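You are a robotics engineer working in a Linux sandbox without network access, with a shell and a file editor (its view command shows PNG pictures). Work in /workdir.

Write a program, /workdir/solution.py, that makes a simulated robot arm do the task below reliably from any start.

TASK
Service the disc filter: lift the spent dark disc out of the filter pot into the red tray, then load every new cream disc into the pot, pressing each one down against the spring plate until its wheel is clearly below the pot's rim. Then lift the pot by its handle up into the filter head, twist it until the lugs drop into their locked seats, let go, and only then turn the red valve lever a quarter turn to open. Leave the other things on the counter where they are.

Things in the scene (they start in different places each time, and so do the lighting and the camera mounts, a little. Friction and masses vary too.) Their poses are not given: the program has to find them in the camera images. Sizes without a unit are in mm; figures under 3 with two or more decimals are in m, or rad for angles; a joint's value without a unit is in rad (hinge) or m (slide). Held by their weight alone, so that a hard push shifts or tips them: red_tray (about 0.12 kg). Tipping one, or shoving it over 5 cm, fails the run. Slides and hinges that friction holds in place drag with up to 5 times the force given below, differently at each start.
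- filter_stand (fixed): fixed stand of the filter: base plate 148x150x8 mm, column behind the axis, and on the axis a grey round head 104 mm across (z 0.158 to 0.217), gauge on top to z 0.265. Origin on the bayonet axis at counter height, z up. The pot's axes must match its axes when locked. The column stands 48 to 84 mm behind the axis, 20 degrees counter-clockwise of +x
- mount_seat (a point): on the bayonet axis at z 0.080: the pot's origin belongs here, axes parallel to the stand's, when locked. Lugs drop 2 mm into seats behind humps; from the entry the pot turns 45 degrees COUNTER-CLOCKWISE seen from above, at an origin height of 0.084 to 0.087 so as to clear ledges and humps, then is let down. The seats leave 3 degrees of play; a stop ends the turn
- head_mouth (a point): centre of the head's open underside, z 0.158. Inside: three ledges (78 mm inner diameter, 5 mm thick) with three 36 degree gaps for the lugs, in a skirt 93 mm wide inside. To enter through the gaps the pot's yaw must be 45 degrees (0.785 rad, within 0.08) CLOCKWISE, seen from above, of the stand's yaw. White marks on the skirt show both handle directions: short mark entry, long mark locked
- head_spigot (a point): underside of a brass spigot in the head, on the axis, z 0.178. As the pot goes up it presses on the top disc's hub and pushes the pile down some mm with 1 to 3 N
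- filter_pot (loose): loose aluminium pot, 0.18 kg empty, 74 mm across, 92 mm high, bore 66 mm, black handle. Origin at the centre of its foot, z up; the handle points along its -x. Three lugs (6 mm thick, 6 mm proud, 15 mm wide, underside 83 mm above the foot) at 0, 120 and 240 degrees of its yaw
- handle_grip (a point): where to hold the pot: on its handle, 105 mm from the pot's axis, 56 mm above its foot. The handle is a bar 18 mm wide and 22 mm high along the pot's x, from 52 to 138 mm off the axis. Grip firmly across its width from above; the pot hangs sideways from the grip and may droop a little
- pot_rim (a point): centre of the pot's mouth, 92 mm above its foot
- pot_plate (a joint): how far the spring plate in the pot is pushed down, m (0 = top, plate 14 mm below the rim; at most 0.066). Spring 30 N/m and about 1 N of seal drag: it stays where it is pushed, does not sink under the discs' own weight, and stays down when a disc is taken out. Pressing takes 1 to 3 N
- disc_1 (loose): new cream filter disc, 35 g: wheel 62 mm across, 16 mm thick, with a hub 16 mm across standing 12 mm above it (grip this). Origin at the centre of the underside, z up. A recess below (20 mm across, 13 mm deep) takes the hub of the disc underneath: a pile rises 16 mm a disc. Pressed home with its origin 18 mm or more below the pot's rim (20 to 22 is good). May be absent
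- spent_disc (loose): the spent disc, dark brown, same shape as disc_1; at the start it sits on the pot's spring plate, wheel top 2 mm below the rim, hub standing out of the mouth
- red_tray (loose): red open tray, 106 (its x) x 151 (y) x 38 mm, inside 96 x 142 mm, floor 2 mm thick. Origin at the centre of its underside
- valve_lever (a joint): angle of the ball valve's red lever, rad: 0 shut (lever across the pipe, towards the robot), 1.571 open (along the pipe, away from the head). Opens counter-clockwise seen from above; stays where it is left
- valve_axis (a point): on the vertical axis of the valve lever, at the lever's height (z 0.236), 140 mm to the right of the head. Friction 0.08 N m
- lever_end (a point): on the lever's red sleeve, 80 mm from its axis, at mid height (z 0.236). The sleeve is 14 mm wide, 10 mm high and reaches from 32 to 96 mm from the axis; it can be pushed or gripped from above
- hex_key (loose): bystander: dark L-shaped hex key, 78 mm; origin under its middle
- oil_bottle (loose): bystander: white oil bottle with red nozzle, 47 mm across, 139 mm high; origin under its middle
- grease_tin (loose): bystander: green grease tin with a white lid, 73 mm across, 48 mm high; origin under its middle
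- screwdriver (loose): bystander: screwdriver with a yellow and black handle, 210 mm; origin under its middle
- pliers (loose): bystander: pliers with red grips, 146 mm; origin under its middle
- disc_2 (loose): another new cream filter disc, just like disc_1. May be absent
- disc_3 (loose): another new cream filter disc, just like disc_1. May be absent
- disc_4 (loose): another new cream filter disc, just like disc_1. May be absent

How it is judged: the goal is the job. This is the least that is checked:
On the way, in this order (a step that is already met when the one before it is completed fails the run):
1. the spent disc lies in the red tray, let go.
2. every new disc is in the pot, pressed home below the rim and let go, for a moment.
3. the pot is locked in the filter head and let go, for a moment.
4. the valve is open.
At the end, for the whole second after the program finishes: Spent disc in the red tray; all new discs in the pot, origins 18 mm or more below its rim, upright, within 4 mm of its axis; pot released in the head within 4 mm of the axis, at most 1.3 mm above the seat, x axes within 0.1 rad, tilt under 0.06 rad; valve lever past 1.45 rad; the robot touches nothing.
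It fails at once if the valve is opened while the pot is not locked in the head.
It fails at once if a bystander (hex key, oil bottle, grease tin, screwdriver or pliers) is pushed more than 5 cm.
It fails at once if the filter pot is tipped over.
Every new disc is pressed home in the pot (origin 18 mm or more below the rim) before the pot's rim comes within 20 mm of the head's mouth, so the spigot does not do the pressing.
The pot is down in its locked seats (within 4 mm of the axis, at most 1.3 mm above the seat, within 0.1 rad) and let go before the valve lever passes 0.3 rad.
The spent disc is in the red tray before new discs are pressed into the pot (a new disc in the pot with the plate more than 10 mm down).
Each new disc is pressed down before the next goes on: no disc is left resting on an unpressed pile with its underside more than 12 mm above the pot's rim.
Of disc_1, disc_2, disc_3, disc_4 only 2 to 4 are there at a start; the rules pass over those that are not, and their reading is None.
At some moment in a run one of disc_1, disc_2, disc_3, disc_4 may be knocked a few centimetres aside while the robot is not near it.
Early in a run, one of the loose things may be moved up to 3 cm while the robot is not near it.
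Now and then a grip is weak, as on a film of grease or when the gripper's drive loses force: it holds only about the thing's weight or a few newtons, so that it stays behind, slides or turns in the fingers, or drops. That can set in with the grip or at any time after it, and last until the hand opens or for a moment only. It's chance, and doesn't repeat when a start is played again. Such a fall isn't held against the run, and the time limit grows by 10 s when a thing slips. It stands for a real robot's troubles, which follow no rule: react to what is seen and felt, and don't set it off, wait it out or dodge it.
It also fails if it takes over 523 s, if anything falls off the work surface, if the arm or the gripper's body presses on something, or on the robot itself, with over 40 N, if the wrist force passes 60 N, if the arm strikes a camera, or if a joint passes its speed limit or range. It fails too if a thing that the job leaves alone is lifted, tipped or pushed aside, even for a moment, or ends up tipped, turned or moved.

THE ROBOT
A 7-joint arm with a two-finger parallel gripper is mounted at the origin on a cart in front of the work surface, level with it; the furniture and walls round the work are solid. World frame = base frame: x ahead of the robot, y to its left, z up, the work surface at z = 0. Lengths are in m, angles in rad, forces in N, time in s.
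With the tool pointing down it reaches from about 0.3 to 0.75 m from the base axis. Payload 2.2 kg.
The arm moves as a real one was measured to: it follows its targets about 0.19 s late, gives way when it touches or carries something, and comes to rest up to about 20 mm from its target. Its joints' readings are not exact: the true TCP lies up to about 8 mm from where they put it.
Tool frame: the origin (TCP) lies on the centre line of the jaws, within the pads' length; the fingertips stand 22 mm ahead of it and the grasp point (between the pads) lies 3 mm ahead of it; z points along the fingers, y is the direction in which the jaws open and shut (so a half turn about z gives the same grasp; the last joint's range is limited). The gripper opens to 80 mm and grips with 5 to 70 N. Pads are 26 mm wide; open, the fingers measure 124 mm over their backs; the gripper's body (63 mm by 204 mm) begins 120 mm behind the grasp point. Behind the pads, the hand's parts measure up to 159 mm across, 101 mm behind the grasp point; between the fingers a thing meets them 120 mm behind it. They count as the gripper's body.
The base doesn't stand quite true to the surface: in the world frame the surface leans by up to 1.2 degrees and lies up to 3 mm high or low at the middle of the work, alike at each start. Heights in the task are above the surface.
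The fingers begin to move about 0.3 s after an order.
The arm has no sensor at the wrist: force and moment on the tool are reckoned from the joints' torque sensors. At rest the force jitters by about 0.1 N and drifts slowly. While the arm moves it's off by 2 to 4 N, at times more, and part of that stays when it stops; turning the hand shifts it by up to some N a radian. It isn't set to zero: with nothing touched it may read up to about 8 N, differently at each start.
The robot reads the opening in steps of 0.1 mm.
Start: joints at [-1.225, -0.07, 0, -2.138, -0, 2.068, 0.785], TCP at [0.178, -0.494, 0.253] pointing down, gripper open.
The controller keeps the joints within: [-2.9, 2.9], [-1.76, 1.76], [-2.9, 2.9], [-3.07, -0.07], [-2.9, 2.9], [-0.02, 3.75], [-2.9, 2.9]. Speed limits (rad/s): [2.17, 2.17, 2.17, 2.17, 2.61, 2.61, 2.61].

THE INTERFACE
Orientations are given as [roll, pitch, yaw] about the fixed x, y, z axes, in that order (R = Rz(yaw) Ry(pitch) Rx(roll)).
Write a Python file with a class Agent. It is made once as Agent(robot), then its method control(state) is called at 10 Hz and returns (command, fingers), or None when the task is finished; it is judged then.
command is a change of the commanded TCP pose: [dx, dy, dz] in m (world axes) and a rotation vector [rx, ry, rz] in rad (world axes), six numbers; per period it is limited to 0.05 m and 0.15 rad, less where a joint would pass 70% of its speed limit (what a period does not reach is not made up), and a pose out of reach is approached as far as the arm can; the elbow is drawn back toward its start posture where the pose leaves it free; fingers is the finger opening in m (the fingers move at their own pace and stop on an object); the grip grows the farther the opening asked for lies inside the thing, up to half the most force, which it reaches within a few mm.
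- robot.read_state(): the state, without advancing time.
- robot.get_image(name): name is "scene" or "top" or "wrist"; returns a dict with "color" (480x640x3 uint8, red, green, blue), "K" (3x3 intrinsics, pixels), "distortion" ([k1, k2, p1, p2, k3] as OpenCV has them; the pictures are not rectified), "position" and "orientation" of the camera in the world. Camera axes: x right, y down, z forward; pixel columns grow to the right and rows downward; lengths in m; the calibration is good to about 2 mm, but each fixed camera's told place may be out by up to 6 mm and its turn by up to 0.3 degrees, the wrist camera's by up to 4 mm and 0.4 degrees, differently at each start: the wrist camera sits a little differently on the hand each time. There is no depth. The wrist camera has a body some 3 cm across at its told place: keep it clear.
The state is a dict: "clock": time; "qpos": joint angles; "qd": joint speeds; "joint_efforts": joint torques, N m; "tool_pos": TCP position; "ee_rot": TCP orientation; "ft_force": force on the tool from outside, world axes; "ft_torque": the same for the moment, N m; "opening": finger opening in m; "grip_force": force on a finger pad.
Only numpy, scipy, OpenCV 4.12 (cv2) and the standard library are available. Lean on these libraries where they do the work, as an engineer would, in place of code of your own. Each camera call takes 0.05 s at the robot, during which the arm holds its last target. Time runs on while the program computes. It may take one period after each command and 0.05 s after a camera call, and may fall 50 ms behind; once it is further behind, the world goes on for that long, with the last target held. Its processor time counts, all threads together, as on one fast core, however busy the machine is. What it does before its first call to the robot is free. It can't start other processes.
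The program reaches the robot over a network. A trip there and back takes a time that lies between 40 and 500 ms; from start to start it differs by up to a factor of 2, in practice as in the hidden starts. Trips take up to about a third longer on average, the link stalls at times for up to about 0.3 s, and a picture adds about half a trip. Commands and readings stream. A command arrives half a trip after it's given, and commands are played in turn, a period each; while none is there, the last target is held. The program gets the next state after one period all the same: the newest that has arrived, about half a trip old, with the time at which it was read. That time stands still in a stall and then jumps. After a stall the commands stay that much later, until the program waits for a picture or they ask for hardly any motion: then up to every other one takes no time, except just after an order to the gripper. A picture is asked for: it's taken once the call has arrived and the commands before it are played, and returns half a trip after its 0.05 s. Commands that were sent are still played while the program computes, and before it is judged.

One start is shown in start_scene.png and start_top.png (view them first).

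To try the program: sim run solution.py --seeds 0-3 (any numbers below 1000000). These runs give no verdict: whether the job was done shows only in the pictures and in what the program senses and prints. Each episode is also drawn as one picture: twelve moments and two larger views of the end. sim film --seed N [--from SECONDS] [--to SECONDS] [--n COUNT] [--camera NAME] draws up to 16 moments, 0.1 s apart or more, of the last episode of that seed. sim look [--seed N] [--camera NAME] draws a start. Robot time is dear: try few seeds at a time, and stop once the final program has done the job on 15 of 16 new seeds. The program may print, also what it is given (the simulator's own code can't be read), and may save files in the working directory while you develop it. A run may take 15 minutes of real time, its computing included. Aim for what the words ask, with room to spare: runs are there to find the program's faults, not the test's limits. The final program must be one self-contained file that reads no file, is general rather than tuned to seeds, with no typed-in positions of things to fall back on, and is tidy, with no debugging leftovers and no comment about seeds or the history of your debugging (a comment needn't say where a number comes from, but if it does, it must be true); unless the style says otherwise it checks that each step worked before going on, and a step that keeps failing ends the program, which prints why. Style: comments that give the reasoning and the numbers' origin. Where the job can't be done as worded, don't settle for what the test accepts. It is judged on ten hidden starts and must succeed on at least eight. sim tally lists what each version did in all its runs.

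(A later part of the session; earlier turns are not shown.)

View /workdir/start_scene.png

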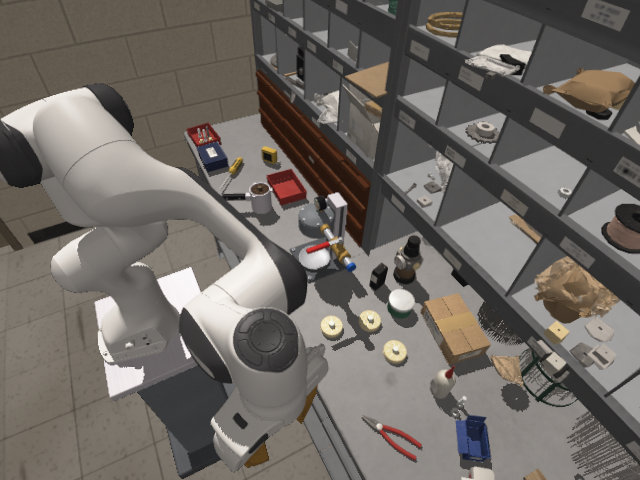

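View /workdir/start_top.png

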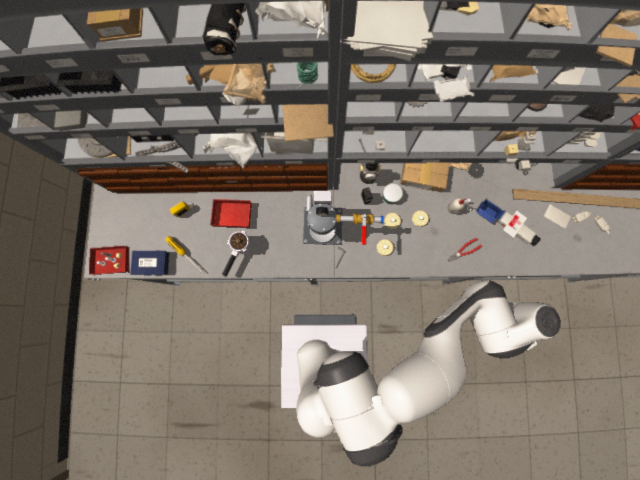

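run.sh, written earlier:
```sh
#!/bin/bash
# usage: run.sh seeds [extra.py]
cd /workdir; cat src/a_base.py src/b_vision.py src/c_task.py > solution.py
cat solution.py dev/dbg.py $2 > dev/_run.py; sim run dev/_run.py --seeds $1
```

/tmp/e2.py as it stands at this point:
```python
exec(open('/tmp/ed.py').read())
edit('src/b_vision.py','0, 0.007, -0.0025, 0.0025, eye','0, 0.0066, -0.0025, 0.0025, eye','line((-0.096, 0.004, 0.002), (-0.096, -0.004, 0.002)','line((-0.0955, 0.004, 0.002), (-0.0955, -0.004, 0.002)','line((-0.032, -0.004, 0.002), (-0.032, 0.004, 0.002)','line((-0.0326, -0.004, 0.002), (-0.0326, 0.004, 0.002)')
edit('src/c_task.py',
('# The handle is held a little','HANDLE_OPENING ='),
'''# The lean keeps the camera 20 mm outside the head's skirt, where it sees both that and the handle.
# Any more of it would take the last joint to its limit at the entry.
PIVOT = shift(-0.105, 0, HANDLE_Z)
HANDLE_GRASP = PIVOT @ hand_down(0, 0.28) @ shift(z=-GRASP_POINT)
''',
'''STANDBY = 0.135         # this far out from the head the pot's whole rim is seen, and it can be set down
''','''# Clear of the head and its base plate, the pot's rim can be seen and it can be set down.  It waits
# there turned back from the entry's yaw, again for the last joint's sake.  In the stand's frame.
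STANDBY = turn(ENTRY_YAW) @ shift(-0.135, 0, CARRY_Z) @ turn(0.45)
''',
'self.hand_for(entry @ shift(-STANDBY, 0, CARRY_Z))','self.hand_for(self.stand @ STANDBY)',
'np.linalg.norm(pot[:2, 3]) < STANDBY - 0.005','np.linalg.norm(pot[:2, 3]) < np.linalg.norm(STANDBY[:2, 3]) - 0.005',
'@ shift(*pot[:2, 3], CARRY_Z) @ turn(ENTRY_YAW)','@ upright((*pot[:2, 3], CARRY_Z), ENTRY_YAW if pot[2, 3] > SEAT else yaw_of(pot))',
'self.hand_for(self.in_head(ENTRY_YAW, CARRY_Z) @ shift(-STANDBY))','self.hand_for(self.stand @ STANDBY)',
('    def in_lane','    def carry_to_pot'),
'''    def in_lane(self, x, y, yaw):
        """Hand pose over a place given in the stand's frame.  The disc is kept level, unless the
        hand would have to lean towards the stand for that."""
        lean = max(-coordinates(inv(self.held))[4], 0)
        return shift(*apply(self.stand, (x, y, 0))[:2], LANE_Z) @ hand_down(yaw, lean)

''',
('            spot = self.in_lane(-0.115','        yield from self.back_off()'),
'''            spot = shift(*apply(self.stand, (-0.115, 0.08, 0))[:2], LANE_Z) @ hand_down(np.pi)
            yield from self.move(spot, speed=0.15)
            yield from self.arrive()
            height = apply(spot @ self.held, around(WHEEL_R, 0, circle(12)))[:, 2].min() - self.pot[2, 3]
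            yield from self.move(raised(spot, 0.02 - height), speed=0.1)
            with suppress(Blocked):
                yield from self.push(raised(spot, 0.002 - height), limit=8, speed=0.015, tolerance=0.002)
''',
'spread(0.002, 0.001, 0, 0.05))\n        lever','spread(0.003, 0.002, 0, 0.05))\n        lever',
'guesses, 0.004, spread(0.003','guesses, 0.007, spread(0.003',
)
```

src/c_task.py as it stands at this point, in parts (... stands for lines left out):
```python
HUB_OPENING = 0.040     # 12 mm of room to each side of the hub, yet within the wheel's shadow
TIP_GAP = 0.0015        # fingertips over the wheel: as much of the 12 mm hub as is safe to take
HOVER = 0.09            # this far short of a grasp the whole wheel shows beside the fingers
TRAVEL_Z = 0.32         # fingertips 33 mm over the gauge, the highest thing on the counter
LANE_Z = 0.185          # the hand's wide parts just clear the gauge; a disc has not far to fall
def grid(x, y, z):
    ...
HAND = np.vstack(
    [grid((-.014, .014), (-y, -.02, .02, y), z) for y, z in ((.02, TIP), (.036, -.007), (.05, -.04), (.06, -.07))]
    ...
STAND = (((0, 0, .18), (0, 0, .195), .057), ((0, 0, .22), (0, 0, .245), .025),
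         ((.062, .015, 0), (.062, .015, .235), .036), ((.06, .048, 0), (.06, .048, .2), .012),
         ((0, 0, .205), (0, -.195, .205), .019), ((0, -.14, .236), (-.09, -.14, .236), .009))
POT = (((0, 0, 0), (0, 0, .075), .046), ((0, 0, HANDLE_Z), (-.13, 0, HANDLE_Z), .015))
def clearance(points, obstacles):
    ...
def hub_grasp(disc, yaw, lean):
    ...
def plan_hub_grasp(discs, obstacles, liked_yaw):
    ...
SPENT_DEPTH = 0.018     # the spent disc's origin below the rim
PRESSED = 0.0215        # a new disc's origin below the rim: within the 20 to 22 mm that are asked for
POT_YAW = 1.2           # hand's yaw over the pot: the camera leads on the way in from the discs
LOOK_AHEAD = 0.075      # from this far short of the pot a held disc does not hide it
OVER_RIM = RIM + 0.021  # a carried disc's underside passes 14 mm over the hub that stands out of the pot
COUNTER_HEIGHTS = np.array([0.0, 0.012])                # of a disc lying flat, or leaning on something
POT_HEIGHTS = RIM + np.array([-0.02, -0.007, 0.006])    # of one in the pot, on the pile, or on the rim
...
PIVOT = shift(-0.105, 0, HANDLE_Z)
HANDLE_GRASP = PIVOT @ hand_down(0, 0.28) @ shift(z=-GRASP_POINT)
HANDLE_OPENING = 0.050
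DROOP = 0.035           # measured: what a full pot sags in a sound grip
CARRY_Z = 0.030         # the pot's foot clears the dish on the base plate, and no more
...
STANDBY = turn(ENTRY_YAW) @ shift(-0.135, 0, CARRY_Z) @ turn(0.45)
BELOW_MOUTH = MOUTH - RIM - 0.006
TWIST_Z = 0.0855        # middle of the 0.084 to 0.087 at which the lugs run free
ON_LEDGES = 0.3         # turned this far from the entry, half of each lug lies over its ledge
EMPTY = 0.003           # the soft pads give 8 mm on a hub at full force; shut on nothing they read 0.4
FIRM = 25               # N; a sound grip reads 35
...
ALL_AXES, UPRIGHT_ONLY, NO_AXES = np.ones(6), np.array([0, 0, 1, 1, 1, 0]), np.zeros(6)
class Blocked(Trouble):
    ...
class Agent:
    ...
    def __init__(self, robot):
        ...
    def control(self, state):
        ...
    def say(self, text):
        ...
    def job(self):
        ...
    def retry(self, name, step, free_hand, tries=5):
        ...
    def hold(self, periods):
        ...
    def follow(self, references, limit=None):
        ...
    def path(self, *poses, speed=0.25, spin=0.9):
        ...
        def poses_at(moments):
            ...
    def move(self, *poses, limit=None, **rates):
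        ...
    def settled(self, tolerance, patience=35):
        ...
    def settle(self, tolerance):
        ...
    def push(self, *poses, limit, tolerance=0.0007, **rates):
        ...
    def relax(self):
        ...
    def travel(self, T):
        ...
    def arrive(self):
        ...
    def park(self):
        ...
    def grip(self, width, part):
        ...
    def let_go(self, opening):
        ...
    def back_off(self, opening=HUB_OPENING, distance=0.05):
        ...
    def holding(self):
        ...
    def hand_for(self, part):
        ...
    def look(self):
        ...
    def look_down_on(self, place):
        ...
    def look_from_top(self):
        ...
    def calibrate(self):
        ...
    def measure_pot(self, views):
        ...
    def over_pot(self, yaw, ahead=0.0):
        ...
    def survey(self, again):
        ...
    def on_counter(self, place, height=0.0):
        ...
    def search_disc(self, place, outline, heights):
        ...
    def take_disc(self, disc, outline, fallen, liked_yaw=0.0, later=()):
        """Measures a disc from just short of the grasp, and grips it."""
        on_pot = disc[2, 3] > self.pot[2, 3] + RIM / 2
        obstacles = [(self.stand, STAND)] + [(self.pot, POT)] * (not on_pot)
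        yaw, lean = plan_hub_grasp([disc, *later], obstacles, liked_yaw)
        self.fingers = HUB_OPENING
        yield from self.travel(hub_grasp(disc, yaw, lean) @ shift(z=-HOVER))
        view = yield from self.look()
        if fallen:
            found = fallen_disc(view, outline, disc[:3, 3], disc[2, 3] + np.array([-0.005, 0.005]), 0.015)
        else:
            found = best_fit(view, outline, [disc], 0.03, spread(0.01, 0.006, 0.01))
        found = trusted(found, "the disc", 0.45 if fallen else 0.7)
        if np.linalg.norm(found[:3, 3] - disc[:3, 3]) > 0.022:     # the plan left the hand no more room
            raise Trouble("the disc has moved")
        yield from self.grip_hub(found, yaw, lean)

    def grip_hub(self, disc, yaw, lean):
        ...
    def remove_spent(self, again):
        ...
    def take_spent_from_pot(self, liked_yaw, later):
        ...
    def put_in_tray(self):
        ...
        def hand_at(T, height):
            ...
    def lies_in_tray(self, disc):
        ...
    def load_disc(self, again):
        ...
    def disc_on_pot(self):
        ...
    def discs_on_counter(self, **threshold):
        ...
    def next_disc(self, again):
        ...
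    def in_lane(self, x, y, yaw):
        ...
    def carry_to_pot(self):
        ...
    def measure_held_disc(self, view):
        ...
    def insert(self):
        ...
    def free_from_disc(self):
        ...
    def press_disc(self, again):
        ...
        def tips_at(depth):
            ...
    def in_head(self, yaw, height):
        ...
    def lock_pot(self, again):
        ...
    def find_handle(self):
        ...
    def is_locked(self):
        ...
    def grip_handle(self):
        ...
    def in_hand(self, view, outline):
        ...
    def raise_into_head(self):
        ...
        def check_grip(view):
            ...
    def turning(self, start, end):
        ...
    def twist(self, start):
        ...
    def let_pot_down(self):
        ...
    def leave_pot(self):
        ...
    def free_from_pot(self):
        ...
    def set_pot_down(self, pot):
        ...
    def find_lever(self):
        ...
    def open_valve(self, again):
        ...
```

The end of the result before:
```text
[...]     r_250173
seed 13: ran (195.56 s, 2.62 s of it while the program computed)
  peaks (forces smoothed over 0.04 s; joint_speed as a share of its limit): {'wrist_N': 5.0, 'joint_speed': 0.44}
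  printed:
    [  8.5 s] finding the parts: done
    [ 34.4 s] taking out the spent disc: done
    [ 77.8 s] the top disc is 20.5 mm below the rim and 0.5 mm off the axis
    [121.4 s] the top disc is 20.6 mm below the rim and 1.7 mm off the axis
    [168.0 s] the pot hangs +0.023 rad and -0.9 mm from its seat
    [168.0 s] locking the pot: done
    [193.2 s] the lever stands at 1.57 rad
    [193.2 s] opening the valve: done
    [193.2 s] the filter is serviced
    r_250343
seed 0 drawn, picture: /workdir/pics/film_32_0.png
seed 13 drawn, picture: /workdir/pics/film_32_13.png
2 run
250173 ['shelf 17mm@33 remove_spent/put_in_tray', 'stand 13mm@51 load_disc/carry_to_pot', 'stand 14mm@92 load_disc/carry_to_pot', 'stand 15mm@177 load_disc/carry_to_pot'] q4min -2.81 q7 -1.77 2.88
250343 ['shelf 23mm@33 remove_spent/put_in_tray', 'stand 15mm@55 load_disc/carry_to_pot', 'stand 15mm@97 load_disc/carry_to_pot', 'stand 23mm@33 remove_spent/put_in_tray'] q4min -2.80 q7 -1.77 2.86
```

```bash
cd /workdir && cat > dev/inject.py <<'E'

# ---- development fault injection: FAULTS = [(name, condition(agent, where), action, seconds)]
_Agent2=Agent
class Agent(_Agent2):
    k=0; until=None
    def control(s,st):
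        if s.until is not None and FAULTS[s.k][2]=='grease' and st['opening']>.003: st=dict(st,grip_force=35.)
        if getattr(s,'mask',0)>st['clock']: st=dict(st,grip_force=35.)
        r=super().control(st)
        if r is None or s.k>=len(FAULTS): return r
        name,cond,act,dur=FAULTS[s.k]
        if s.until is None and s.held is not None and cond(s,_L['log'][-1][4],s.arm.reference@s.held):
            s.until=st['clock']+dur; s.say('>>> inject '+name)
            if act=='block':
                f=s.follow
                def once(refs,limit=None):
                    del s.follow
                    raise Blocked('injected'); yield
                s.follow=once
        if s.until is not None:
            if st['clock']>s.until or s.fingers>0: s.until=None; s.k+=1; s.mask=st['clock']+2*(act in('grease','drop'))
            elif act=='drop': s.mask=st['clock']+2; return r[0],0.034
            elif act in('grease','weak'): return r[0],0.0178
            elif act=='jam':
                return r
        if act=='force' and s.until is not None: pass
        return r
def dxy(a,b): return np.linalg.norm((a-b)[:2,3])
E
cat > /tmp/fa.py <<'E'
FAULTS=[('spent between',lambda s,w,P:'put_in_tray' in w and dxy(P,s.pot)>.02,'drop',1.2),
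('lane',lambda s,w,P:'carry' in w and P[1,3]>s.stand[1,3]-.2,'drop',1.2),
('rim',lambda s,w,P:'insert' in w and dxy(P,s.pot)<.045,'drop',1.2),
('pot grease',lambda s,w,P:'raise_into' in w and dxy(P,s.stand)<.05,'grease',30)]
E
cat dev/inject.py /tmp/fa.py > /tmp/xa.py; dev/run.sh 9 /tmp/xa.py 2>&1
```

```text
seed 9: ran (103.27 s, 3.86 s of it while the program computed)
  peaks (forces smoothed over 0.04 s; joint_speed as a share of its limit): {'wrist_N': 1.96, 'joint_speed': 0.4}
  printed:
    [  8.1 s] finding the parts: done
    [ 23.6 s] >>> inject spent between
    [ 26.8 s] taking out the spent disc: it has slipped out of the fingers
    [ 47.7 s] taking out the spent disc: the fingers closed to 0.4 mm
    [ 69.8 s] taking out the spent disc: the fingers closed to 0.4 mm
    [ 80.8 s] taking out the spent disc: there is no room for the hand over the disc
    [ 98.8 s] taking out the spent disc: the fingers closed to 0.4 mm
    [101.0 s] giving up: taking out the spent disc failed 5 times
    r_224403
seed 9 drawn, picture: /workdir/pics/film_33_9.png
1 run
```

```bash
cd /workdir && python3 dev/show.py 224403 list 20 100 | cut -c1-120 | head -30; python3 dev/show.py 224403 views 20 72; python3 dev/show.py 224403 log 23 28 3 | cut -c1-150
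```

View /tmp/a.png

```text
 26.7 tray_outline     [601.1 332.8   5.9] [ 0.     0.    -0.025] d [ 0.1 -0.1  0.7] 0.90 78
 37.9 spent_outline    [498.6 292.3  17.5] [ 0.009 -0.007 -0.   ] d [ 0.1 -0.3 -1. ] 0.62 122
 37.9 spent_outline    [496.1 294.3  20.2] [0.364 0.351 0.086] d [-0.7 -0.1  1.8] 0.68 122
 37.9 spent_outline    [500.1 292.9  13. ] [ 0.105 -0.189 -0.011] d [ 0.6  0.3 -5.4] 0.67 122
 37.9 spent_outline    [498.  289.9  15.1] [-0.235  0.047 -0.011] d [-0.5  0.1 -3.3] 0.67 122
 41.8 spent_outline    [494.3 296.6  20. ] [0.328 0.235 0.04 ] d [-1.   0.7 -5.3] 0.81 118
 41.8 spent_outline    [494.2 296.7  19.8] [0.327 0.233 0.04 ] d [ 1.7 -1.6  4.6] 0.81 118
 41.8 spent_outline    [497.1 296.7  20.4] [ 0.381 -0.153 -0.007] d [-1.9  1.5 -4.8] 0.71 118
 41.8 spent_outline    [497.2 295.   21.1] [ 0.185 -0.147 -0.004] d [-1.2  1.6 -4.2] 0.65 117
 58.8 spent_outline    [498.3 292.5  18. ] [-0.001 -0.009  0.   ] d [-0.3  0.  -0.5] 0.68 122
 58.8 spent_outline    [500.  292.9  14. ] [ 0.101 -0.193 -0.011] d [ 0.5 -0.4 -4.5] 0.66 122
 58.8 spent_outline    [496.  294.3  20.6] [0.363 0.356 0.088] d [0.1 0.1 2.2] 0.71 122
 58.8 spent_outline    [498.  289.8  15.1] [-0.255  0.043 -0.01 ] d [-0.6 -0.7 -3.4] 0.70 122
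 62.8 spent_outline    [494.4 296.6  20.1] [0.337 0.227 0.037] d [-1.1  1.5 -5.5] 0.82 119
 62.8 spent_outline    [494.3 296.6  19.9] [0.335 0.231 0.038] d [ 1.3 -1.4  4.4] 0.80 119
 62.8 spent_outline    [497.  296.6  20.6] [ 0.391 -0.141 -0.001] d [-1.7  2.1 -5. ] 0.70 120
 62.8 spent_outline    [494.7 293.5  19.6] [-0.037  0.184 -0.01 ] d [-1.7  2.1 -6. ] 0.70 118
 80.8 spent_outline    [498.2 292.5  17.8] [-0.    -0.013  0.   ] d [-0.3  0.1 -0.6] 0.65 122
 80.8 spent_outline    [500.  292.9  14. ] [ 0.1   -0.185 -0.01 ] d [ 0.5 -0.4 -4.5] 0.64 122
 80.8 spent_outline    [501.5 290.5  16.1] [-0.237 -0.423  0.031] d [ 0.2 -1.  -2.3] 0.67 122
 80.8 spent_outline    [501.  289.5  15.7] [-0.375 -0.344  0.084] d [ 0.6 -0.1 -2.7] 0.65 122
 87.9 spent_outline    [498.1 292.5  18. ] [-0.006 -0.002  0.   ] d [-0.4 -0.1 -0.4] 0.58 122
 87.9 spent_outline    [500.  292.9  13.7] [ 0.095 -0.19  -0.011] d [ 0.6 -0.6 -4.8] 0.65 122
 87.9 spent_outline    [496.  294.2  20.5] [0.359 0.355 0.088] d [-0.8 -0.1  2. ] 0.71 122
 87.9 spent_outline    [498.1 289.2  16.1] [-0.402  0.05  -0.023] d [-0.5  0.3 -2.3] 0.61 122
 91.8 spent_outline    [494.1 296.5  20.3] [0.333 0.258 0.049] d [-1.7  0.9 -5.2] 0.83 118
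 91.8 spent_outline    [494.1 296.5  20.2] [0.331 0.257 0.048] d [ 1.  -1.5  4.7] 0.83 118
 91.8 spent_outline    [497.3 294.9  20.7] [ 0.17  -0.143 -0.004] d [-1.2  1.6 -4.7] 0.63 118
 91.8 spent_outline    [494.9 294.1  19.7] [0.083 0.19  0.011] d [-2.   1.5 -5.7] 0.73 119
 23.1 [424.1 312.5 157.8] e [  0.2  -0.1 -35. ] [-1  1  1] b [ 0.   0.  -0.1] F [-6.3 -2.2 -3.1] 11.2 35 pent/put_in_tray/move/follow
 23.4 [427.8 313.1 161.2] e [ -2.3  -0.6 -28.8] [-4  0 -1] b [ 0.   0.  -0.1] F [-6.1 -0.6 -5.2] 11.2 35 pent/put_in_tray/move/follow
 23.7 [461.  318.1 161.2] e [-34.8  -5.3 -11.7] [-3 -2 -2] b [ 0.   0.  -0.1] F [-5.1 -3.5 -4.8] 11.2 35 pent/put_in_tray/move/follow
 24.0 [516.3 326.6 161.2] e [-90.3 -14.1  -1.2] [-2 -3 -2] b [ 0.   0.  -0.1] F [-6.  -4.  -4.2] 11.2 35 pent/put_in_tray/move/follow
 24.3 [567.8 334.4 161.2] e [-131.9  -21.6    0.8] [ 1 -4 -1] b [ 0.   0.  -0.1] F [-7.3 -3.2 -3.3] 11.2 35 pent/put_in_tray/move/follow
 24.6 [589.9 337.8 161.2] e [-109.   -19.6    4.4] [ 4 -7 -2] b [ 0.   0.  -0.1] F [-7.1 -3.5 -3.2] 29.4 35 pent/put_in_tray/move/follow
 24.9 [589.9 337.8 161.2] e [-52.6 -12.3   4.1] [ 2 -6 -3] b [ 0.   0.  -0.1] F [-8.9 -2.5 -2.9] 34.0 35 in_tray/arrive/settle/follow
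 25.2 [589.9 337.8 161.2] e [-13.1  -5.6   1.3] [-1 -4 -4] b [ 0.   0.  -0.1] F [-7.  -2.1 -1.8] 34.0 35 in_tray/arrive/settle/follow
 25.5 [589.9 337.8 161.2] e [ 0.  -1.5 -0.9] [-2 -3 -3] b [-0.4  0.6  0.1] F [-6.8 -3.5 -2.7] 34.0 35 in_tray/arrive/settle/follow
 25.8 [589.9 337.8 161.2] e [ 1.1 -0.9 -0.1] [-2 -3 -2] b [-0.6  0.7  0.2] F [-6.8 -3.7 -2.6] 25.5 35 put_in_tray/look/hold/follow
 26.8 [590.2 337.6 159.3] e [0.2 0.1 1.8] [ 0 -2 -3] b [0. 0. 0.] F [-6.3 -3.5 -2.8] 0.4 35 back_off/let_go/hold/follow
 27.1 [590.2 337.6 159.3] e [0.2 0.1 1.8] [ 0 -2 -3] b [-0.  0.  0.] F [-6.4 -3.4 -2.7] 0.4 0 back_off/let_go/hold/follow
 27.4 [590.2 337.6 159.3] e [-0.2  0.   1.1] [ 0 -1 -1] b [-0.   0.   0.2] F [-5.4 -3.  -2.2] 0.4 0 back_off/let_go/hold/follow
 27.7 [590.2 337.6 159.3] e [-0.4 -0.   0.3] [-1  0  0] b [ 0.1  0.  -0. ] F [-5.1 -2.6 -2. ] 14.5 0 back_off/let_go/hold/follow
 28.0 [590.  337.6 160.9] e [-0.1 -0.  -1.4] [-1  0  0] b [ 0.  0. -0.] F [-5.2 -2.6 -2. ] 39.2 0 back_off/move/follow
```

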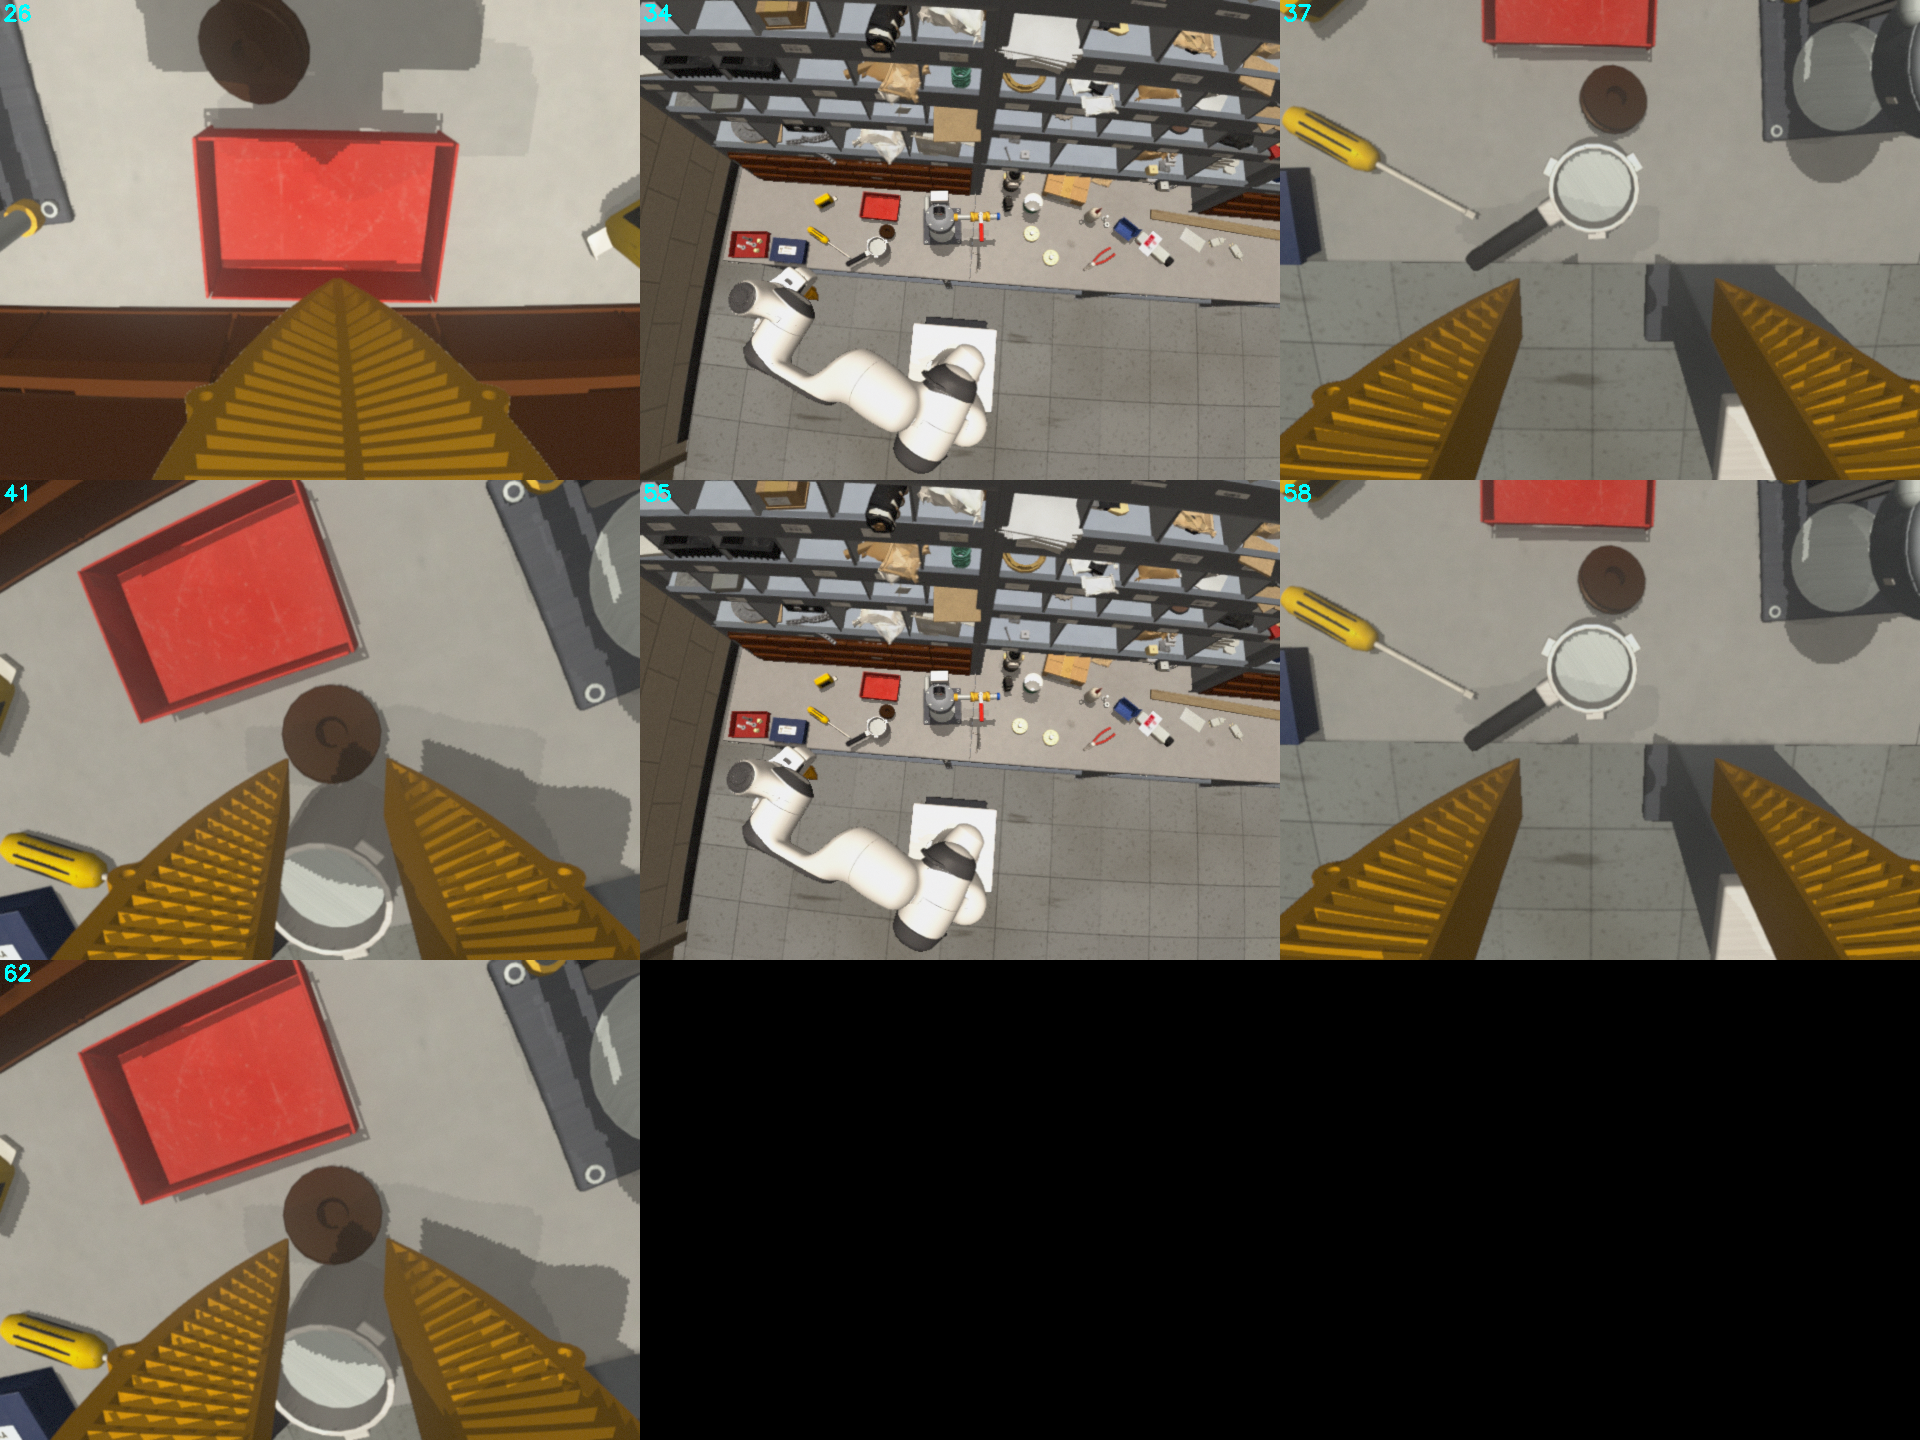

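```bash
cd /workdir && cat > /tmp/e2.py <<'E'
exec(open('/tmp/ed.py').read())
edit('src/c_task.py',
'''        if np.linalg.norm(found[:3, 3] - disc[:3, 3]) > 0.022:''','''        if fallen and fit([view], hub_outline, found, spread(0.0005)).support < 0.5:
            raise Trouble("the disc shows no hub; it may have landed upside down")
        if np.linalg.norm(found[:3, 3] - disc[:3, 3]) > 0.022:''')
E
python3 /tmp/e2.py
cat > /tmp/fa.py <<'E'
FAULTS=[('spent lifted',lambda s,w,P:'put_in_tray' in w and P[2,3]>.1,'drop',1.2),
('lane',lambda s,w,P:'carry' in w and P[1,3]>s.stand[1,3]-.2,'drop',1.2),
('rim',lambda s,w,P:'insert' in w and dxy(P,s.pot)<.04,'drop',1.2),
('pot grease',lambda s,w,P:'raise_into' in w and dxy(P,s.stand)<.05,'grease',30)]
E
cat dev/inject.py /tmp/fa.py > /tmp/xa.py; dev/run.sh 9 /tmp/xa.py 2>&1
```

```text
seed 9: ran (156.25 s, 4.65 s of it while the program computed)
  peaks (forces smoothed over 0.04 s; joint_speed as a share of its limit): {'wrist_N': 2.0, 'joint_speed': 0.43}
  printed:
    [  8.1 s] finding the parts: done
    [ 22.8 s] >>> inject spent lifted
    [ 25.2 s] taking out the spent disc: it has slipped out of the fingers
    [ 58.0 s] taking out the spent disc: done
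    [ 76.1 s] >>> inject lane
    [ 78.6 s] loading disc 1 of 2: it has slipped out of the fingers
    [ 91.2 s] loading disc 1 of 2: the disc shows no hub; it may have landed upside down
    [113.0 s] loading disc 1 of 2: the disc shows no hub; it may have landed upside down
    [134.5 s] loading disc 1 of 2: the disc shows no hub; it may have landed upside down
    [152.7 s] loading disc 1 of 2: the disc shows no hub; it may have landed upside down
    [154.0 s] giving up: loading disc 1 of 2 failed 5 times
    r_224403
seed 9 drawn, picture: /workdir/pics/film_34_9.png
1 run
```

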